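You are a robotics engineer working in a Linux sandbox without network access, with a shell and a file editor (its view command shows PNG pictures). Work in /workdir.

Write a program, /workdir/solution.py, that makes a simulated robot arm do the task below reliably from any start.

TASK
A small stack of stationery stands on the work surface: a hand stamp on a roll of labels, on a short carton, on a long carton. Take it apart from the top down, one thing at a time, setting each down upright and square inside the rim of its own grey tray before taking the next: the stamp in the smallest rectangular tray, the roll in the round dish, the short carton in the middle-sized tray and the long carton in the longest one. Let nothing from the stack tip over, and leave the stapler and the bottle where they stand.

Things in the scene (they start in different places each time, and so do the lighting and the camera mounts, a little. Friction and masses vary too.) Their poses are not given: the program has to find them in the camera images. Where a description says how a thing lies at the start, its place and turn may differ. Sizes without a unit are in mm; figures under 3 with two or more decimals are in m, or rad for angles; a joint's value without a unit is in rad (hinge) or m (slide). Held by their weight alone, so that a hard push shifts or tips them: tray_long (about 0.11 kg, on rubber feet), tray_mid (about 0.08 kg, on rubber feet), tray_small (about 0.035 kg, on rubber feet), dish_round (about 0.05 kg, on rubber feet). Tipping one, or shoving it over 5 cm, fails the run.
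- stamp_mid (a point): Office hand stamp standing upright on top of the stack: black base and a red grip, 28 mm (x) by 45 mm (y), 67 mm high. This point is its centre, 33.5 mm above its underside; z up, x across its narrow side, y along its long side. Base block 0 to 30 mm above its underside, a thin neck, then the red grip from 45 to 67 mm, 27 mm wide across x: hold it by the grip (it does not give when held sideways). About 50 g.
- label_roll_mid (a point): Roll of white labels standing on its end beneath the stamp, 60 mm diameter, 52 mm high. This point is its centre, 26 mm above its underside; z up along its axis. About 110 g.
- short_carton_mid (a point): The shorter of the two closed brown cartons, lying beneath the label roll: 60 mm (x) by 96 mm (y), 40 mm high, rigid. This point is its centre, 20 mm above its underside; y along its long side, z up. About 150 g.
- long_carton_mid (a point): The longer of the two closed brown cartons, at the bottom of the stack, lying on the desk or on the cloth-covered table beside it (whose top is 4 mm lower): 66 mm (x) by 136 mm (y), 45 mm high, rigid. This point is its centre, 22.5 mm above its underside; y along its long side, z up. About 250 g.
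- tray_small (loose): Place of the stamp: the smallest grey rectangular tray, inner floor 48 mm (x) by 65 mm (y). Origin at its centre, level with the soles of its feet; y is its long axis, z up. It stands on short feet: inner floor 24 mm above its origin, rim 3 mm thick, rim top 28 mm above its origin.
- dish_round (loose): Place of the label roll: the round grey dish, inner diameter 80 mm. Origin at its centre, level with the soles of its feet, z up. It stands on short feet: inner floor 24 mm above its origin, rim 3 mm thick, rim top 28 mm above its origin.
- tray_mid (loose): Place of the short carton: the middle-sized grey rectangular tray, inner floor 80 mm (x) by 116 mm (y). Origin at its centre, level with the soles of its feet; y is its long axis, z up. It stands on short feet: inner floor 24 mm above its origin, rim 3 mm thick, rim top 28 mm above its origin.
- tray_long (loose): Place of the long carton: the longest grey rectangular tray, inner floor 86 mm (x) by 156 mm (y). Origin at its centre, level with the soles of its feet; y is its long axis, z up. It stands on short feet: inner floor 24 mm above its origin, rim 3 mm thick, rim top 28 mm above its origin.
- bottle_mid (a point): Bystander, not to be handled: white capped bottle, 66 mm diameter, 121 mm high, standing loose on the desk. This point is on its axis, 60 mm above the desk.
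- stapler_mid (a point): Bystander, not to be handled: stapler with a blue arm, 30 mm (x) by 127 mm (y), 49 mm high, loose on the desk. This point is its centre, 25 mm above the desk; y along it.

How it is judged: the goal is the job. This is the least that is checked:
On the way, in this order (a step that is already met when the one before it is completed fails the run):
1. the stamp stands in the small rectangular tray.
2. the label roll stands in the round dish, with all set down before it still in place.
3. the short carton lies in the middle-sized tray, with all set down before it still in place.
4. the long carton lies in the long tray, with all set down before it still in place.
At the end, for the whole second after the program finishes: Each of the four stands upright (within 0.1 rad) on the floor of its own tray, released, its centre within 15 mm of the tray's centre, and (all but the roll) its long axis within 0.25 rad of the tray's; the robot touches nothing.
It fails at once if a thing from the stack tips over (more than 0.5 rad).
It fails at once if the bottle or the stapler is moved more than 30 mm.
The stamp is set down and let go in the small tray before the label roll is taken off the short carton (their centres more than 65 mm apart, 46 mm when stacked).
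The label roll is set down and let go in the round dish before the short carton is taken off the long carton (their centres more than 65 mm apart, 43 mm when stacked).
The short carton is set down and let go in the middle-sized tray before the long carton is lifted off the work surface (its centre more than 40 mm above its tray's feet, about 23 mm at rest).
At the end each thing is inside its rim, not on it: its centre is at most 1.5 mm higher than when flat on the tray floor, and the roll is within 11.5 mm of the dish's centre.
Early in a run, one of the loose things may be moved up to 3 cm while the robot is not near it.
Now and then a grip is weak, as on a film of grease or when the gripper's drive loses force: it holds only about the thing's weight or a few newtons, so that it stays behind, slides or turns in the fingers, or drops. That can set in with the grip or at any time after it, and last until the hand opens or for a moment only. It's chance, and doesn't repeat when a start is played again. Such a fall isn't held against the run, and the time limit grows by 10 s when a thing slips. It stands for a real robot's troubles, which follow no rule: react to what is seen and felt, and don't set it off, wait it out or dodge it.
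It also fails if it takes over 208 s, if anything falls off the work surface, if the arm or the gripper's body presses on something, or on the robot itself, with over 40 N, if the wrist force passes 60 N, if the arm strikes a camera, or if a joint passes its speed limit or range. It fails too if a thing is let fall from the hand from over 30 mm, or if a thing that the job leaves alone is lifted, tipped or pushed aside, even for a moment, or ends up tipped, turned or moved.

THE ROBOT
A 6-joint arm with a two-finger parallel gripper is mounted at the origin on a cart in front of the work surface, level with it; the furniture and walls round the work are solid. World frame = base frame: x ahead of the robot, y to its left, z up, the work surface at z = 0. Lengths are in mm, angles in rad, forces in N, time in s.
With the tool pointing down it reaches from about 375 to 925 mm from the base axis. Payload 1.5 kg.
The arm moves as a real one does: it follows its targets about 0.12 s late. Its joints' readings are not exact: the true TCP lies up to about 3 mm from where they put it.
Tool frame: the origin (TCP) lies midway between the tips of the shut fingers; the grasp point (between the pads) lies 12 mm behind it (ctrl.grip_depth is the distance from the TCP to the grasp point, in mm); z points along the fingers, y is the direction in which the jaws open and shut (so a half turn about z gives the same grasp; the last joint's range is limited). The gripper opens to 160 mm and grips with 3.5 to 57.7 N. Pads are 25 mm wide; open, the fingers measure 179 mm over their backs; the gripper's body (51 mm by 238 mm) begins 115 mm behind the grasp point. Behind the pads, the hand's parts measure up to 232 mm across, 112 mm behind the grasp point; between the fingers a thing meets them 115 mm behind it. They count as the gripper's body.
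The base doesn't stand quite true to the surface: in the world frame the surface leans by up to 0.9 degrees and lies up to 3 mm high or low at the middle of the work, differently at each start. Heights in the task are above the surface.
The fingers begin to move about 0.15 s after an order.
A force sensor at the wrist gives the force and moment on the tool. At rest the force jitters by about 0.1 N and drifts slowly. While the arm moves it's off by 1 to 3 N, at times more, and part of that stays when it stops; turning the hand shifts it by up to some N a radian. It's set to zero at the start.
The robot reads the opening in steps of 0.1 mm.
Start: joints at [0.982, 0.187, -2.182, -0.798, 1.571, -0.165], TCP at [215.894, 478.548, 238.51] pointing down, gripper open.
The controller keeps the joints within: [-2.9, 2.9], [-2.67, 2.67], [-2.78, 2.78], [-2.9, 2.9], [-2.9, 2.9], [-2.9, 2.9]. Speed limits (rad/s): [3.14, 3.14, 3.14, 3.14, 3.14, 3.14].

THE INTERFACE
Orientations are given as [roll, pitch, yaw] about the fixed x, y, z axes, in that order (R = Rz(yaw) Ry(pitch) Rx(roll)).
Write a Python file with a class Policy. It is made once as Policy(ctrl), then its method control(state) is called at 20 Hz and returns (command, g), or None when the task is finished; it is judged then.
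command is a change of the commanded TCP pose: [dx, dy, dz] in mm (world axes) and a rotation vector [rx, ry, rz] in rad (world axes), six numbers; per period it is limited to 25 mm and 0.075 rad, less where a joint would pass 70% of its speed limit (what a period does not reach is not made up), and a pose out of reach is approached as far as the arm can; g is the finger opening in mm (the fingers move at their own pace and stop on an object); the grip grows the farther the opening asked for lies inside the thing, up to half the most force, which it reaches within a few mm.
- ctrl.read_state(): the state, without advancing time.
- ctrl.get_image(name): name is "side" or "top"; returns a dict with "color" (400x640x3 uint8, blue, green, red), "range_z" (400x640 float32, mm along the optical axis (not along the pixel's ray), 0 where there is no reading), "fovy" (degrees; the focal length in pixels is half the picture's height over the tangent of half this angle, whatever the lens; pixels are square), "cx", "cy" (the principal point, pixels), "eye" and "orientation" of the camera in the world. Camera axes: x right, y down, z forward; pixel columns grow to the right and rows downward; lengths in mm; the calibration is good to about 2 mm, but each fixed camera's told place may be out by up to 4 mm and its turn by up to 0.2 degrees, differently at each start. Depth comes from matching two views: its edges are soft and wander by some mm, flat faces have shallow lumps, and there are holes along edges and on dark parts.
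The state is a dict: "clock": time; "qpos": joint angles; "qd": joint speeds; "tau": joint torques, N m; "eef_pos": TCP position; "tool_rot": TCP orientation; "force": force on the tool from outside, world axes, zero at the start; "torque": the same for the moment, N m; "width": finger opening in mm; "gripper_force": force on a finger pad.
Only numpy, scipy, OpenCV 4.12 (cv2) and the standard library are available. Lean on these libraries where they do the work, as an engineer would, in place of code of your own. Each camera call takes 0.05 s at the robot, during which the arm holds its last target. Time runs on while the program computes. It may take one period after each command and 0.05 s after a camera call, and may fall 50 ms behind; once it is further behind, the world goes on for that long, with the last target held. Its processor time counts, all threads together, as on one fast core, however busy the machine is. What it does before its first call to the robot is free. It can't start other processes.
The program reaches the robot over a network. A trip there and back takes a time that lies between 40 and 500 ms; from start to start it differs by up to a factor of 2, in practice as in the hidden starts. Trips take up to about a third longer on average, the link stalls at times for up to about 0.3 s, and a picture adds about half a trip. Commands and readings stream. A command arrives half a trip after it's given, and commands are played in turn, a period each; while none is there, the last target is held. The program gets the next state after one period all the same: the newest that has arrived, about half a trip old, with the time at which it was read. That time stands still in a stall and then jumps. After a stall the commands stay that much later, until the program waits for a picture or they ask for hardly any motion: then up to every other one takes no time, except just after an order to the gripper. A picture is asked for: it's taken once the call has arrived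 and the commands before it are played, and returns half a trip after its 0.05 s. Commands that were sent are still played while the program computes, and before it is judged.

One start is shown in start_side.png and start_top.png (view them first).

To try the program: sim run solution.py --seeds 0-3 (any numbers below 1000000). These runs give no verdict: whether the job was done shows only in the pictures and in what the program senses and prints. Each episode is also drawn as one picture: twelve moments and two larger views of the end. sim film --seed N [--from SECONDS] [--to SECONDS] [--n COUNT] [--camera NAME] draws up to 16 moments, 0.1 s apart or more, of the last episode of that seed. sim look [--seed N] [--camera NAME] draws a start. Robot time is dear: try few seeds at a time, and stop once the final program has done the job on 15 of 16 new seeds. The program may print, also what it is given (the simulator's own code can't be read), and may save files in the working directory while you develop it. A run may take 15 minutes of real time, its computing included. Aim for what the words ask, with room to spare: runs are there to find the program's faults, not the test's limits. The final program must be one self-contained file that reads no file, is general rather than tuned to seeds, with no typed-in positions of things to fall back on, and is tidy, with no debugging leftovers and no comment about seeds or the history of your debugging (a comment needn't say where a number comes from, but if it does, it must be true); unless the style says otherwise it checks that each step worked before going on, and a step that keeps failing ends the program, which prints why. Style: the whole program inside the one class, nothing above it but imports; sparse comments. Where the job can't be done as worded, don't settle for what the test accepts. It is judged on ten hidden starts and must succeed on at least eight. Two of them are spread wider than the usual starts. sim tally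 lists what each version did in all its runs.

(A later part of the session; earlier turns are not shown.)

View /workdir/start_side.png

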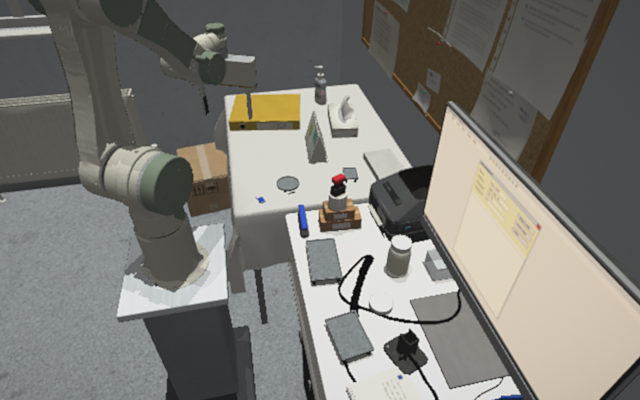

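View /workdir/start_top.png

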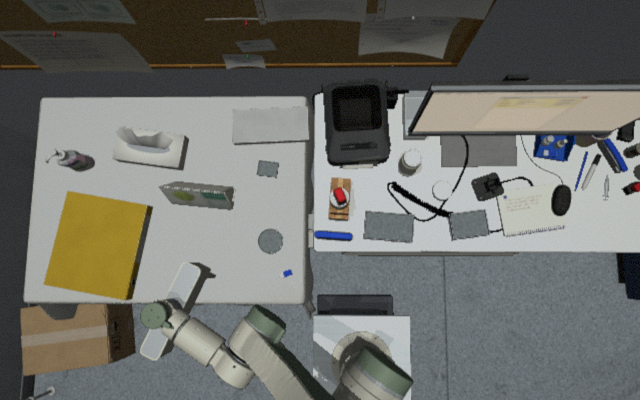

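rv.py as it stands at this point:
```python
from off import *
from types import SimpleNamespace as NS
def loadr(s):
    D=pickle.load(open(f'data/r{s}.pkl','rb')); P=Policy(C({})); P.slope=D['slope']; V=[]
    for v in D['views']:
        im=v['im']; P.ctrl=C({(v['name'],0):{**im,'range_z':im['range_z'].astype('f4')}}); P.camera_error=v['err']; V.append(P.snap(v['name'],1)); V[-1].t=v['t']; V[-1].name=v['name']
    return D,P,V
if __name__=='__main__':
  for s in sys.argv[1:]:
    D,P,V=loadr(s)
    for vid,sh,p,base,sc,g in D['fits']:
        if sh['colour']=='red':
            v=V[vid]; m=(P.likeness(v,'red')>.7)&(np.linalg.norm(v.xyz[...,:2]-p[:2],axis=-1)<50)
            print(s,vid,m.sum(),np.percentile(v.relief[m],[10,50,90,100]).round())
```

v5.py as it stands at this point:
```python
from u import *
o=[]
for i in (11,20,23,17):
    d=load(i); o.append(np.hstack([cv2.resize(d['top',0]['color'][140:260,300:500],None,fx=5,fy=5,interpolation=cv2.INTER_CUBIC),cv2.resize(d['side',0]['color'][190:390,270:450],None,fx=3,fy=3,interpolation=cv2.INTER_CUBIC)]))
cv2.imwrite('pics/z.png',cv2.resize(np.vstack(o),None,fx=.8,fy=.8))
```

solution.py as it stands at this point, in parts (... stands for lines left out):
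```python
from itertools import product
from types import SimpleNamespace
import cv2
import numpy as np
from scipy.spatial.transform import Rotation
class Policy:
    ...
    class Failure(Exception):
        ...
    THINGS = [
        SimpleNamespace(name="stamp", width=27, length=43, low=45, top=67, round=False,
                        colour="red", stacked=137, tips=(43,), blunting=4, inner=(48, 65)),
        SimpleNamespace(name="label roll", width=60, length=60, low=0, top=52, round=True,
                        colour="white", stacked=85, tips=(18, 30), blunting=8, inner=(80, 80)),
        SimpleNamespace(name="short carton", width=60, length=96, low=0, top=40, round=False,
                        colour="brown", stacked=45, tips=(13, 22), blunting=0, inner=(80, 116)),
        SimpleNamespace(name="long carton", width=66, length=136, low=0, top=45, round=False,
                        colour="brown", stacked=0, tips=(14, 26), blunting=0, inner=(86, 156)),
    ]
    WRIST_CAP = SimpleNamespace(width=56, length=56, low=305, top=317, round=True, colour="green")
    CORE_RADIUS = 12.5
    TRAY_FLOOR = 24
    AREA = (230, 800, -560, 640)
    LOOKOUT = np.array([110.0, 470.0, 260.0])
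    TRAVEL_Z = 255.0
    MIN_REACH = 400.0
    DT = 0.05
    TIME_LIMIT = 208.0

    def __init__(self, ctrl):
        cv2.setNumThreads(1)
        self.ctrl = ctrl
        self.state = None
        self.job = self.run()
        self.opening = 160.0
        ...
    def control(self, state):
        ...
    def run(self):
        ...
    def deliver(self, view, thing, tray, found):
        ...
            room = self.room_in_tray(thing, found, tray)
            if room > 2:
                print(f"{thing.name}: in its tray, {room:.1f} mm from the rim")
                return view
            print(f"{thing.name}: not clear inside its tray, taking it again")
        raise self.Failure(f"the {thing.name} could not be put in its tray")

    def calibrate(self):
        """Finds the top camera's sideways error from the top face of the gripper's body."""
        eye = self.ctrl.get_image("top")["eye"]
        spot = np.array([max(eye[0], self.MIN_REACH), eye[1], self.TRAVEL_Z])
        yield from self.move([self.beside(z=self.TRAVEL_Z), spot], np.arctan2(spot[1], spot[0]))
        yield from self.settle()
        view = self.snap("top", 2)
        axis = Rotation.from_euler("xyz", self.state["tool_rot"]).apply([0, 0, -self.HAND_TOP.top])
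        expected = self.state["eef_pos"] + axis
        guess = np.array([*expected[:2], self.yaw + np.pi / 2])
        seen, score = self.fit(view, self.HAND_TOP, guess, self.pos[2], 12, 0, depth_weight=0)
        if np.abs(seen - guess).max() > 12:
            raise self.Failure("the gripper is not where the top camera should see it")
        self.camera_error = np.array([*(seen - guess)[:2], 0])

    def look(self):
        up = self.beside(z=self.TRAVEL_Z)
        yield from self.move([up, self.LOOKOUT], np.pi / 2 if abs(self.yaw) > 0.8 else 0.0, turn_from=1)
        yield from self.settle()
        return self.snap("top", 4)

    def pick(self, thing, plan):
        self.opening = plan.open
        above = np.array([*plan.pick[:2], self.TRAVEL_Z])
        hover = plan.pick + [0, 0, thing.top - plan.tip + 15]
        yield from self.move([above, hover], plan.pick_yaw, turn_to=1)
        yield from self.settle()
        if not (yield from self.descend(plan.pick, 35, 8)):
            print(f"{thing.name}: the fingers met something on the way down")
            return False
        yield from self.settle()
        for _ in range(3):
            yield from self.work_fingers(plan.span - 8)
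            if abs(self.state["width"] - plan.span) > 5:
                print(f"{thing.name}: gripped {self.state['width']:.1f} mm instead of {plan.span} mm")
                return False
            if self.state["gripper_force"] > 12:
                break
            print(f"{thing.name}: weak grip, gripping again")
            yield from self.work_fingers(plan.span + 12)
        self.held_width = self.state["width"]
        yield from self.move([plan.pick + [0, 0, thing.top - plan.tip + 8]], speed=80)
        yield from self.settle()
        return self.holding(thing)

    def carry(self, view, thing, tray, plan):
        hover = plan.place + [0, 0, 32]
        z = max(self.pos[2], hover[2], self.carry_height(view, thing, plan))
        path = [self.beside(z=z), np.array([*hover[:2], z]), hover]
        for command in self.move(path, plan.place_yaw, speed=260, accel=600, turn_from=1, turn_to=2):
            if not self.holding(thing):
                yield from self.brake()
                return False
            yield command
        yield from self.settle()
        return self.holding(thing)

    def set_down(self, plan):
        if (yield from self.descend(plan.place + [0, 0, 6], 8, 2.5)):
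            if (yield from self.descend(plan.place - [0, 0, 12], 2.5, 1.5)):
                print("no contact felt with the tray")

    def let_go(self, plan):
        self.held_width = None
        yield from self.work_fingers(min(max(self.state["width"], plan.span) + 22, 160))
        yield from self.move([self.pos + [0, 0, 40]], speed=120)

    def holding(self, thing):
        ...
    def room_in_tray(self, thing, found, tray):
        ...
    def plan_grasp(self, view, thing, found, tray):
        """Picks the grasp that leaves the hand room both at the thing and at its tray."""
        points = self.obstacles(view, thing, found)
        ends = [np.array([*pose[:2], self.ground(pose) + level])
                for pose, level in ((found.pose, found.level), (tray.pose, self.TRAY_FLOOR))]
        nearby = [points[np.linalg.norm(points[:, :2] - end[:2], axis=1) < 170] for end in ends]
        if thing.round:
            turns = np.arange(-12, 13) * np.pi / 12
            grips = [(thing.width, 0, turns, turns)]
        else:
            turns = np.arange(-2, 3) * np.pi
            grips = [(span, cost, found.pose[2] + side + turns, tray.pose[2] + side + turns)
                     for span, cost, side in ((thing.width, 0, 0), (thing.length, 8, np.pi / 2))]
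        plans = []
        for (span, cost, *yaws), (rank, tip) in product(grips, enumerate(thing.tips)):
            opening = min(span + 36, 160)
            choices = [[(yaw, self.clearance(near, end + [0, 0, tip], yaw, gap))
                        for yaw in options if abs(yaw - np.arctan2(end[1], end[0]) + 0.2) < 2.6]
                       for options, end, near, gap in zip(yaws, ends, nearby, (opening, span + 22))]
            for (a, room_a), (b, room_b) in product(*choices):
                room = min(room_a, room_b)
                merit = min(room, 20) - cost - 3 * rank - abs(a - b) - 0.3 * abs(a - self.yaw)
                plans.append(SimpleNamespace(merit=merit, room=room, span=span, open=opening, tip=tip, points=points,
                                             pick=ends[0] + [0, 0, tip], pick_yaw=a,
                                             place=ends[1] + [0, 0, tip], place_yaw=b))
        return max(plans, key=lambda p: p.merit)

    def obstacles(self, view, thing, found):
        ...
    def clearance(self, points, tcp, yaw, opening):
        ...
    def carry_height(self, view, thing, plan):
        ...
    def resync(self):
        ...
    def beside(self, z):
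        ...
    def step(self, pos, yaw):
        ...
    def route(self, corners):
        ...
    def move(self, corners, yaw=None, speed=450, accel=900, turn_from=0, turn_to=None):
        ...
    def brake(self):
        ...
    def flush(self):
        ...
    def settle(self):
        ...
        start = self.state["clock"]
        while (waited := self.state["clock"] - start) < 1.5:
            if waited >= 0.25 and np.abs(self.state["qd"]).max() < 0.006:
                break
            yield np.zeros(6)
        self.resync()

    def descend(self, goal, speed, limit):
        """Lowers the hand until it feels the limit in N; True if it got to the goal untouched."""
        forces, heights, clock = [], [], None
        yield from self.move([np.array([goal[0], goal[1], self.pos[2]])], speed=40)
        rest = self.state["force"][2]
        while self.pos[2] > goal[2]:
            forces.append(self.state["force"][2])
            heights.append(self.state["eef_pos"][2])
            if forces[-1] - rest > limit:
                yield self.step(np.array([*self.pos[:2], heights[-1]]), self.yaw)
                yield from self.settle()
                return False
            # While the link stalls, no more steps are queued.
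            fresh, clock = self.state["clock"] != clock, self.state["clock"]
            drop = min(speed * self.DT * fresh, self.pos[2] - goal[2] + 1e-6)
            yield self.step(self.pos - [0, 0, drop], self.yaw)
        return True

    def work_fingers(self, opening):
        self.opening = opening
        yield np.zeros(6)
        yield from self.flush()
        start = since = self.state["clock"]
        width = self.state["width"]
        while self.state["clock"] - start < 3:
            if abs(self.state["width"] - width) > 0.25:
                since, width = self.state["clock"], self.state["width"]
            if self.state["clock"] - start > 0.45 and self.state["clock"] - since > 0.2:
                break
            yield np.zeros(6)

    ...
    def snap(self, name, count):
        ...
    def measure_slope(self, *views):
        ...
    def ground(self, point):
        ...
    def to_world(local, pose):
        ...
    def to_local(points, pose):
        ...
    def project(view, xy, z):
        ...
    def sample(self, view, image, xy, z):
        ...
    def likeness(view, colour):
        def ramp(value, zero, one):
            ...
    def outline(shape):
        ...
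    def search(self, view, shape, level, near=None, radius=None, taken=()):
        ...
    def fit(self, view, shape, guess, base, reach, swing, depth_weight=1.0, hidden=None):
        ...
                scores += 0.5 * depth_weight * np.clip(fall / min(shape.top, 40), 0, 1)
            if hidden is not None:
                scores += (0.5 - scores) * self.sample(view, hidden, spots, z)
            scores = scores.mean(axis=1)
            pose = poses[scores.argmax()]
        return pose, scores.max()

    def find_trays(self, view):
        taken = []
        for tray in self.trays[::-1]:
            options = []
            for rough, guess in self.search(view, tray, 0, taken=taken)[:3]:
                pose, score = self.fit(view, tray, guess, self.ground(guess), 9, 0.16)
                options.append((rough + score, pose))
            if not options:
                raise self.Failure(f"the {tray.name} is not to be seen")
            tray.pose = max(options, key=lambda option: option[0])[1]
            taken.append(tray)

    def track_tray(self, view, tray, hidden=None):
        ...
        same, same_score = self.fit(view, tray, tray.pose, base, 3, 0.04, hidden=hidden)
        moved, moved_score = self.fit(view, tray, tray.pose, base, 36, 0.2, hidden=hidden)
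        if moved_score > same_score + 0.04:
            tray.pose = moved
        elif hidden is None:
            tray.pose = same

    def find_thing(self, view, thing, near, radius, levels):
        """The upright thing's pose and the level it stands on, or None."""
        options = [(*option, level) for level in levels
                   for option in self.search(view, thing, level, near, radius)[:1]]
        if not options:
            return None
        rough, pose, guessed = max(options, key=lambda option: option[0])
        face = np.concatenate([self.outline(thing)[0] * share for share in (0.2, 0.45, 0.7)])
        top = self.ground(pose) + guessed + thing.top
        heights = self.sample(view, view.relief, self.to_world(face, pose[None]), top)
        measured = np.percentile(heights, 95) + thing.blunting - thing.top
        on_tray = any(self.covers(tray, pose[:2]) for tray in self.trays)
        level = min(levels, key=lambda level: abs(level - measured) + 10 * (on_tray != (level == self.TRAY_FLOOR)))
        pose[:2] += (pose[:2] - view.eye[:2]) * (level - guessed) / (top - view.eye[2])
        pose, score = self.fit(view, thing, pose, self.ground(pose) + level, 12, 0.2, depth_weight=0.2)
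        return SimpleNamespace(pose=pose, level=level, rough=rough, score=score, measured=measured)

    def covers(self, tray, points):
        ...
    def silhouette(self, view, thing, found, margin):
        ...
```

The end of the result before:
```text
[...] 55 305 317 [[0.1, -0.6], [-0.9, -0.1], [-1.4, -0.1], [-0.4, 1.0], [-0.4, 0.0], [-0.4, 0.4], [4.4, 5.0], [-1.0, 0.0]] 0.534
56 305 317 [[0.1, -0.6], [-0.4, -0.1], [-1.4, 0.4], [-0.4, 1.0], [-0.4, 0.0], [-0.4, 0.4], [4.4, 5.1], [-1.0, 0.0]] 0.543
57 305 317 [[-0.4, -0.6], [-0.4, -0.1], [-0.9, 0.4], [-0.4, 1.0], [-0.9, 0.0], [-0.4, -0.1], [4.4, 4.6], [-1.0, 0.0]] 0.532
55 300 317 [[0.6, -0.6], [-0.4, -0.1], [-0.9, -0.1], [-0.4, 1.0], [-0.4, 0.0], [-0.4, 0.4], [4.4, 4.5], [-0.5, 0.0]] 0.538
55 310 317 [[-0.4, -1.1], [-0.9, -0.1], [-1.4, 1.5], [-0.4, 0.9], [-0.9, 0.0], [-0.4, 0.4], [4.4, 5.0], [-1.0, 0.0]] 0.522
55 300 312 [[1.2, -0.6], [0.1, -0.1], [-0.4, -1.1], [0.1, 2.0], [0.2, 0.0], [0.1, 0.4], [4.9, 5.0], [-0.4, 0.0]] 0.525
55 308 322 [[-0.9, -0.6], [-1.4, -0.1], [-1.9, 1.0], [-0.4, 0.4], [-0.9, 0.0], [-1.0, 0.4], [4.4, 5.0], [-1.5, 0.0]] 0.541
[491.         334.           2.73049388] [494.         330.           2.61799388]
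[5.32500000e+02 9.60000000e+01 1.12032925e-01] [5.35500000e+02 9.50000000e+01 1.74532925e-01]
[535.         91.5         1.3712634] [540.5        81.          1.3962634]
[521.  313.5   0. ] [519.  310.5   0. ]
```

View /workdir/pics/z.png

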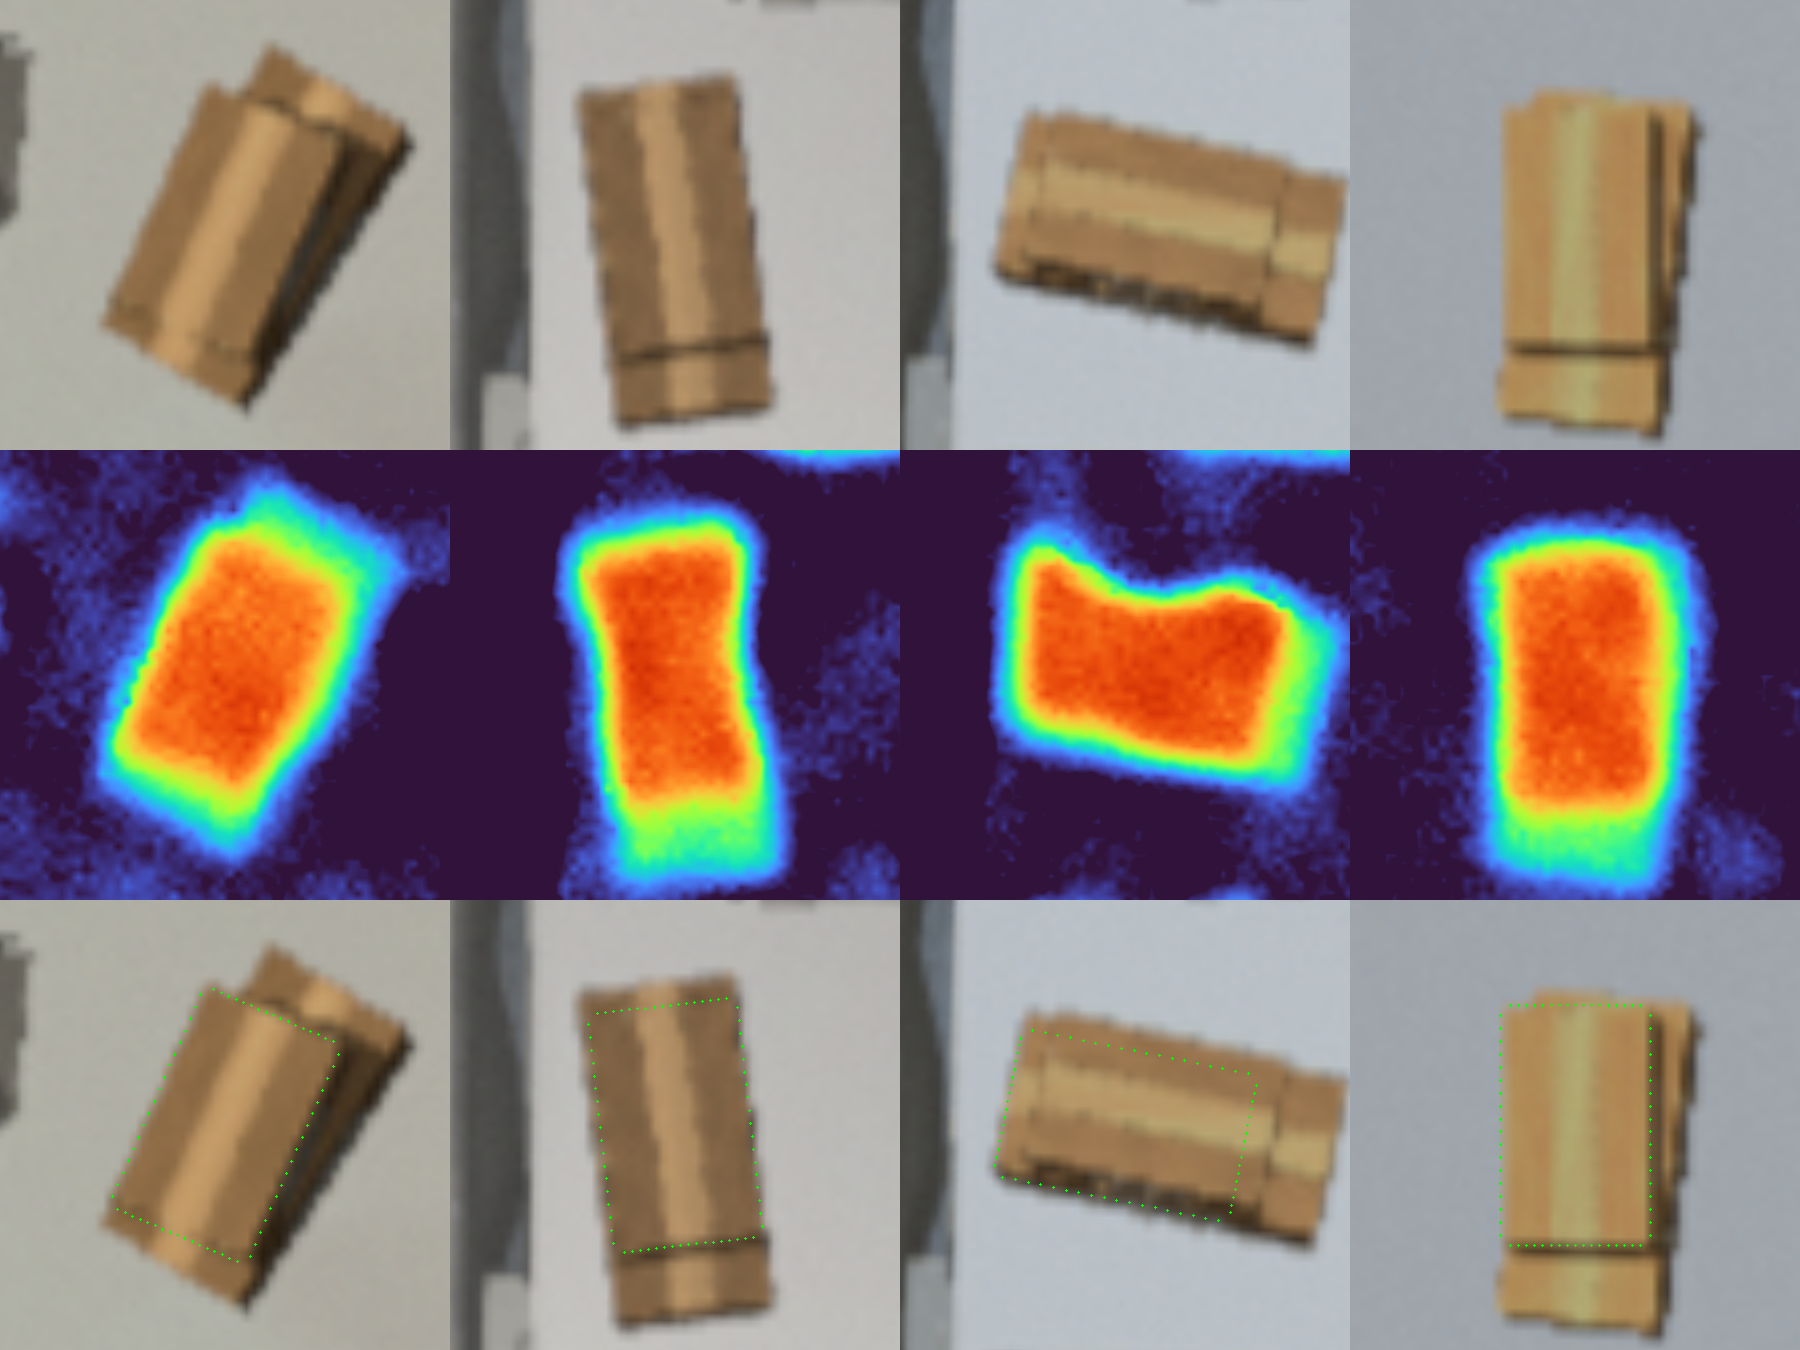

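```bash
cd /workdir; python3 - <<'E'
t=open('solution.py').read()
def rep(a,b):
    global t
    assert t.count(a)==1,a
    t=t.replace(a,b)
def between(a,b,new):
    global t
    i=t.index(a); j=t.index(b,i); t=t[:i]+new+t[j:]
rep("low=305, top=317","low=301, top=316")
rep("    TIME_LIMIT = 208.0\n","")
rep("    CORE_RADIUS = 12.5\n","    CORE_RADIUS = 12.5\n    TAPE_WIDTH = 17\n    FIRM_GRIP = 22\n")
between("    def calibrate(self):","    def look(self):",'''    def calibrate(self):
        eye = self.ctrl.get_image("top")["eye"]
        spot = np.array([max(eye[0], self.MIN_REACH), eye[1], self.TRAVEL_Z])
        yield from self.move([self.beside(z=self.TRAVEL_Z), spot])
        yield from self.settle()
        self.camera_error = self.hand_error(16)
        if self.camera_error is None:
            raise self.Failure("the wrist is not where the top camera should see it")

    def hand_error(self, reach):
        """Where the top camera sees the wrist's green cap, less where the joints put it; None if unseen."""
        view = self.snap("top", 1)
        tool = Rotation.from_euler("xyz", self.state["tool_rot"])
        expected = (self.state["eef_pos"] + tool.apply([0, 0, -self.WRIST_CAP.top])) * [1, 1, 0]
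        seen, score = self.fit(view, self.WRIST_CAP, expected, self.pos[2], reach, 0, depth_weight=0)
        return seen - expected if score > 0.3 else None

    def aim(self, goal):
        """Moves over the goal as the top camera sees it, and returns the goal in the arm's own terms."""
        yield from self.settle()
        error = self.hand_error(7)
        if error is not None:
            goal = goal - error
        yield from self.move([np.array([*goal[:2], self.pos[2]])], speed=40)
        yield from self.pause(4)
        return goal

''')
rep('''        yield from self.settle()
        if not (yield from self.descend(plan.pick, 35, 8)):''','''        goal = yield from self.aim(plan.pick)
        if not (yield from self.descend(goal[2], plan.speed, 5)):''')
rep('> 12:\n                break','> self.FIRM_GRIP:\n                break')
rep("self.move([plan.pick + [0, 0, thing.top","self.move([goal + [0, 0, thing.top")
rep('''            yield command
        yield from self.settle()
        return self.holding(thing)
''','''            yield command
        plan.place = yield from self.aim(plan.place)
        return self.holding(thing)
''')
rep("self.descend(plan.place + [0, 0, 6], 8, 2.5)","self.descend(plan.place[2] + 7, 8, 2.5)")
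rep("self.descend(plan.place - [0, 0, 12], 2.5, 1.5)","self.descend(plan.place[2] - 14, 3, 1.5)")
rep('min(max(self.state["width"], plan.span) + 22, 160)','min(max(self.state["width"] + 8, plan.span + 22), 160)')
between("    def descend(","    def work_fingers",'''    def descend(self, z, speed, limit):
        """Lowers the hand until it feels the limit in N; True if it got to z untouched."""
        rest, clock = self.state["force"][2], None
        while self.pos[2] > z:
            if self.state["force"][2] - rest > limit:
                yield self.step(np.array([*self.pos[:2], self.state["eef_pos"][2]]), self.yaw)
                yield from self.settle()
                return False
            # While the link stalls, no more steps are queued.
            fresh, clock = self.state["clock"] != clock, self.state["clock"]
            drop = min(speed * self.DT * fresh, self.pos[2] - z + 1e-6)
            yield self.step(self.pos - [0, 0, drop], self.yaw)
        return True

    def pause(self, periods):
        for _ in range(periods):
            yield np.zeros(6)

''')
rep("span=span, open=opening, tip=tip, points=points,","span=span, open=opening, tip=tip, points=points,\n                                             speed=30 if found.level == thing.stacked else 10,")
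between("    def fit(","    def find_trays",'''    def edges(self, view, shape, pose):
        """The shape's edges that the camera can see: points, normals and heights in its own frame."""
        points, normals = self.outline(shape)
        outward = self.to_world(normals, (0, 0, pose[2]))
        facing = ((view.eye[:2] - self.to_world(points, pose)) * outward).sum(axis=1) > 0
        parts = [(points[~facing], normals[~facing], shape.top), (points[facing], normals[facing], shape.low)]
        if shape.colour in ("white", "brown"):
            parts.append((points[facing], normals[facing], shape.top))
        if shape.colour == "white":
            parts.append((normals * self.CORE_RADIUS, -normals, shape.top))
        if shape.colour == "brown":
            sides = normals[:, 0] == 0
            parts.append((points[sides] * [1, self.TAPE_WIDTH / shape.width], normals[sides], shape.top))
        return (np.vstack([part[0] for part in parts]), np.vstack([part[1] for part in parts]),
                np.concatenate([np.full(len(part[0]), part[2]) for part in parts]))

    def contrast(self, view, colour, spots, out, z):
        image = np.log(view.colour + 20)
        if colour == "red":
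            image = image[..., 2:] - image[..., :2]
        inside, outside = (self.sample(view, image, spots + side * out, z) for side in (-2.2, 2.2))
        if colour == "green":
            return np.tanh((inside - outside) @ [-0.35, 1, -0.65] / 0.12)
        step = np.sqrt(np.minimum(np.linalg.norm(inside - outside, axis=-1), 1.2))
        if colour != "brown":
            return step
        # Carton on carton shows only as a faint line, which must count nearly as much as a strong edge.
        before, on, after = (self.sample(view, image[..., 1], spots + side * out, z) for side in (-3, 0, 3))
        return 0.6 * np.tanh((np.abs(before - on) + np.abs(after - on)) / 0.1) + 0.35 * step

    def fit(self, view, shape, guess, base, reach, swing, depth_weight=1.0, hidden=None):
        """The pose near the guess at which the shape lies best on the picture's edges, and its score."""
        points, normals, heights = self.edges(view, shape, guess)
        z = base + heights
        pose, swing = np.array(guess), 0 if shape.round else swing
        for span, turn, count in ((reach, swing, min(int(reach / 1.5), 15) * 2 + 1), (1.5, swing / 4, 7)):
            shifts = np.linspace(-span, span, count)
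            poses = pose + np.array(list(product(shifts, shifts, np.linspace(-turn, turn, 9 if turn else 1))))
            spots, out = self.to_world(points, poses), self.to_world(normals, poses * [0, 0, 1])
            scores = self.contrast(view, shape.colour, spots, out, z)
            if depth_weight:
                inside, outside = (self.sample(view, view.relief, spots + side * out, z) for side in (-7, 7))
                scores += 0.5 * depth_weight * np.clip((inside - outside) / min(shape.top, 40), 0, 1)
            if hidden is not None:
                scores += (0.5 - scores) * self.sample(view, hidden, spots, z)
            scores = scores.mean(axis=1)
            pose = poses[scores.argmax()]
        return pose, scores.max()

''')
rep("12, 0.2, depth_weight=0.2)","10, 0.2, depth_weight=0.3)")
open('solution.py','w').write(t)
t=open('wrap.txt').read()
rep("    def find_thing(","""    def hand_error(s,r):
        e=super().hand_error(r); print(s.T(),'    hand',None if e is None else e[:2].round(1),round(float(s.D['fits'][-1][4]),2)); return e
    def find_thing(""")
rep("s.keep('hover',s.raw[-1]); ","")
open('wrap.txt','w').write(t)
E
cat > v12.py <<'E'
from rv import *
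o=[]
for s in sys.argv[1:]:
    D,P,V=loadr(s); P.find_trays(V[1]); r=[]
    for vid,sh,p,base,sc,g in D['fits']:
        if sh['colour']=='brown':
            th=[t for t in P.THINGS if t.name==sh['name']][0]; lev=round(base-P.ground(p)); lev=min((0,24,45),key=lambda l:abs(l-lev))
            t=time.process_time(); f=P.find_thing(V[vid],th,p[:2],70,[lev]); print(s,th.name,lev,(f.pose-p).round(2),round(float(f.score),2),round(time.process_time()-t,2))
            r.append(draw(P,V[vid],th,f.pose,base,180,2)[:360,:360])
    o.append(np.hstack((r+[r[0]*0]*3)[:5]))
    # tray scores with content
    for vid,sh,p,base,sc,g in D['fits']:
        if sh['colour'] in('red','white','brown') and abs(base-P.ground(p)-24)<1:
            i=[t.name for t in P.THINGS].index(sh['name']); tr=P.trays[i]; v=V[vid]; h=P.silhouette(v,P.THINGS[i],NS(pose=p,level=24),1); b=P.ground(tr.pose)
            a=P.fit(v,tr,tr.pose,b,3,.04,hidden=h); m=P.fit(v,tr,tr.pose,b,36,.2,hidden=h)
            off=[P.fit(v,tr,tr.pose+d,b,3,.04,hidden=h)[1] for d in ([15,0,0],[-15,0,0],[0,15,0],[0,-15,0])]
            print('   ',tr.name,(a[0]-tr.pose).round(1),round(float(a[1]),2),(m[0]-tr.pose).round(1),round(float(m[1]),2),np.round(off,2))
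cv2.imwrite('pics/z.png',np.vstack(o))
E
python3 v12.py 2 3 4 5; python3 - <<'E'
from rv import *
D,P,V=loadr(5)
for st,p,y,g in D['log']:
    if 64.6<st['clock']<67.6: print('%.2f'%st['clock'],st['eef_pos'][2].round(1),st['force'].round(1),round(st['width'],1),round(st['gripper_force'],1))
E
```

View /workdir/pics/z.png

```text
2 short carton 45 [ 3.33 -1.17  0.02] 0.84 0.11
2 short carton 24 [0.   0.17 0.01] 0.88 0.13
2 long carton 0 [-0.17  0.    0.  ] 0.9 0.11
2 long carton 24 [0.67 0.   0.01] 0.89 0.11
    tray of the stamp [ 0.5 -1.  -0. ] 0.99 [ 0.5 -1.  -0. ] 0.99 [0.69 0.56 0.67 0.82]
    tray of the label roll [0.5 3.  0. ] 0.97 [0.5 2.9 0. ] 0.97 [0.51 0.49 0.63 0.49]
    tray of the short carton [1. 0. 0.] 0.96 [ 0.  -4.8  0. ] 0.95 [0.6  0.56 0.79 0.83]
    tray of the long carton [ 1.  0. -0.] 1.1 [ 1.  0. -0.] 1.1 [0.75 0.72 0.67 0.77]
3 short carton 45 [4.   0.67 0.02] 0.86 0.08
3 short carton 24 [0.5 1.  0. ] 0.8 0.08
3 long carton 0 [0.5 0.5 0. ] 0.91 0.09
3 long carton 24 [-0.5  -1.17  0.01] 0.84 0.09
    tray of the stamp [ 0.  0. -0.] 0.99 [0.  0.5 0. ] 0.99 [0.61 0.55 0.74 0.66]
    tray of the label roll [0.5 0.  0. ] 1.05 [0.5 0.  0. ] 1.05 [0.66 0.54 0.69 0.75]
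    tray of the short carton [0. 1. 0.] 1.07 [0.  1.4 0. ] 1.07 [0.64 0.67 0.71 0.71]
    tray of the long carton [ 0.  0. -0.] 1.21 [ 0.  0. -0.] 1.21 [0.82 0.74 0.72 0.84]
4 short carton 45 [  6.33 -11.33  -0.06] 0.81 0.09
4 short carton 24 [ 0.67 -0.33  0.  ] 0.92 0.09
4 short carton 24 [0.5  0.17 0.  ] 0.9 0.1
4 long carton 0 [-0.5   0.17  0.  ] 0.89 0.1
4 long carton 24 [ 0.   -0.17  0.  ] 0.92 0.09
    tray of the stamp [-0.5  3.   0. ] 0.89 [-0.5  2.9  0. ] 0.89 [0.52 0.47 0.67 0.64]
    tray of the label roll [ 1.5 -1.5  0. ] 1.1 [ 1.9 -1.4  0. ] 1.1 [0.61 0.53 0.52 0.57]
    tray of the short carton [1.5 1.  0. ] 0.85 [1.9 1.  0. ] 0.85 [0.58 0.65 0.77 0.76]
    tray of the short carton [ 1.5 -2.  -0. ] 0.89 [ 1.4 -2.4 -0. ] 0.89 [0.61 0.7  0.76 0.74]
    tray of the long carton [ 2.  0. -0.] 0.88 [1.9 0.  0. ] 0.88 [0.6  0.57 0.67 0.64]
5 short carton 45 [-0.17 -0.17  0.  ] 0.83 0.09
5 short carton 45 [0.   0.33 0.  ] 0.84 0.09
5 short carton 24 [0. 1. 0.] 0.83 0.09
5 long carton 0 [ 0.5  -0.67  0.  ] 0.81 0.1
5 long carton 24 [0.5  0.17 0.01] 0.88 0.1
    tray of the stamp [0.  0.5 0. ] 0.92 [0.  0.5 0. ] 0.92 [0.52 0.5  0.74 0.65]
    tray of the label roll [-0.5  0.5  0. ] 0.84 [ -1.4 -11.5   0. ] 0.93 [0.83 0.65 0.7  0.93]
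    tray of the short carton [0.5 0.  0. ] 1.14 [0.5 0.  0. ] 1.14 [0.73 0.7  0.74 0.73]
    tray of the long carton [ 1.  0. -0.] 0.85 [ 1.  0. -0.] 0.85 [0.64 0.59 0.61 0.76]
64.71 58.2 [ 0.3 -0.1  0.3] 86.3 0.0
64.74 58.3 [ 0.3 -0.1  0.1] 80.3 0.0
64.78 58.3 [0.4 0.  0.4] 74.0 0.0
64.84 58.4 [-0.   1.9  0. ] 60.8 0.4
64.89 58.4 [ 0.9  0.3 -0.2] 59.8 28.8
64.95 58.4 [0.4 0.3 0.2] 59.8 28.8
65.00 58.4 [ 0.6  0.3 -0.1] 59.8 28.8
65.05 58.4 [0.5 0.6 0.3] 59.9 21.2
65.11 58.4 [0.6 0.5 0.2] 59.9 16.2
65.15 58.4 [0.6 0.6 0.2] 59.9 15.9
65.21 58.4 [0.6 0.6 0.3] 59.9 15.8
65.24 58.4 [0.4 0.6 0.3] 59.9 15.8
65.30 58.4 [0.4 0.6 0.1] 59.9 15.8
65.35 58.4 [0.4 0.8 0.3] 59.9 15.8
65.40 58.4 [0.4 0.8 0.3] 59.9 15.8
65.43 58.4 [0.5 0.8 0.5] 59.9 15.8
65.48 58.4 [0.7 0.8 0.5] 59.9 15.8
65.55 58.5 [ 0.8  0.5 -0.4] 59.9 15.8
65.58 58.6 [ 0.5  0.3 -1.1] 59.9 15.8
65.65 60.2 [ 0.2 -0.7 -2.7] 59.9 15.8
65.71 63.7 [-0.3 -1.2 -2.5] 59.9 15.8
65.75 67.4 [ 0.1  0.  -1.7] 59.9 15.8
65.80 72.0 [ 0.7 -0.7 -0.9] 59.8 15.8
65.85 76.3 [ 0.5 -0.6 -1.3] 59.7 15.8
65.91 81.3 [ 1.5 -0.9 -0.4] 57.5 1.2
66.24 94.3 [ 0.2 -0.4 -0.9] 52.0 0.0
66.28 94.3 [ 0.6 -0.4 -0.6] 52.0 0.0
66.33 94.5 [ 1.2 -0.2 -0. ] 52.0 0.0
66.39 94.2 [ 0.5 -0.5 -0.4] 52.0 0.0
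66.44 94.0 [ 0.3 -0.2 -0.1] 52.0 0.0
66.49 94.1 [ 0.4 -0.4  0.1] 52.0 0.0
66.54 94.0 [ 0.3 -0.5  0.1] 52.0 0.0
66.85 94.1 [ 0.4 -0.  -0.1] 56.4 0.0
66.90 94.1 [ 0.4 -0.2 -0.1] 64.5 0.0
66.97 94.1 [ 0.5 -0.3 -0.2] 77.2 0.0
67.01 94.1 [ 0.5 -0.2 -0.1] 79.7 0.0
67.07 94.1 [ 0.5 -0.3 -0.1] 81.4 0.0
67.12 94.1 [ 0.6 -0.4 -0.3] 81.8 0.0
67.17 94.1 [ 0.3 -0.4 -0. ] 81.9 0.0
67.20 94.1 [ 0.4 -0.3 -0.3] 81.9 0.0
67.24 94.1 [ 0.5 -0.2 -0.1] 82.0 0.0
67.32 94.1 [ 0.4 -0.3 -0.2] 82.0 0.0
67.36 94.1 [ 0.4 -0.3 -0.2] 82.0 0.0
67.42 94.1 [ 0.3 -0.3 -0.1] 82.0 0.0
67.47 94.1 [ 0.5 -0.3 -0.4] 82.0 0.0
67.52 94.1 [ 0.4 -0.3 -0.4] 82.0 0.0
67.57 94.1 [ 0.6 -0.3 -0. ] 82.0 0.0
```

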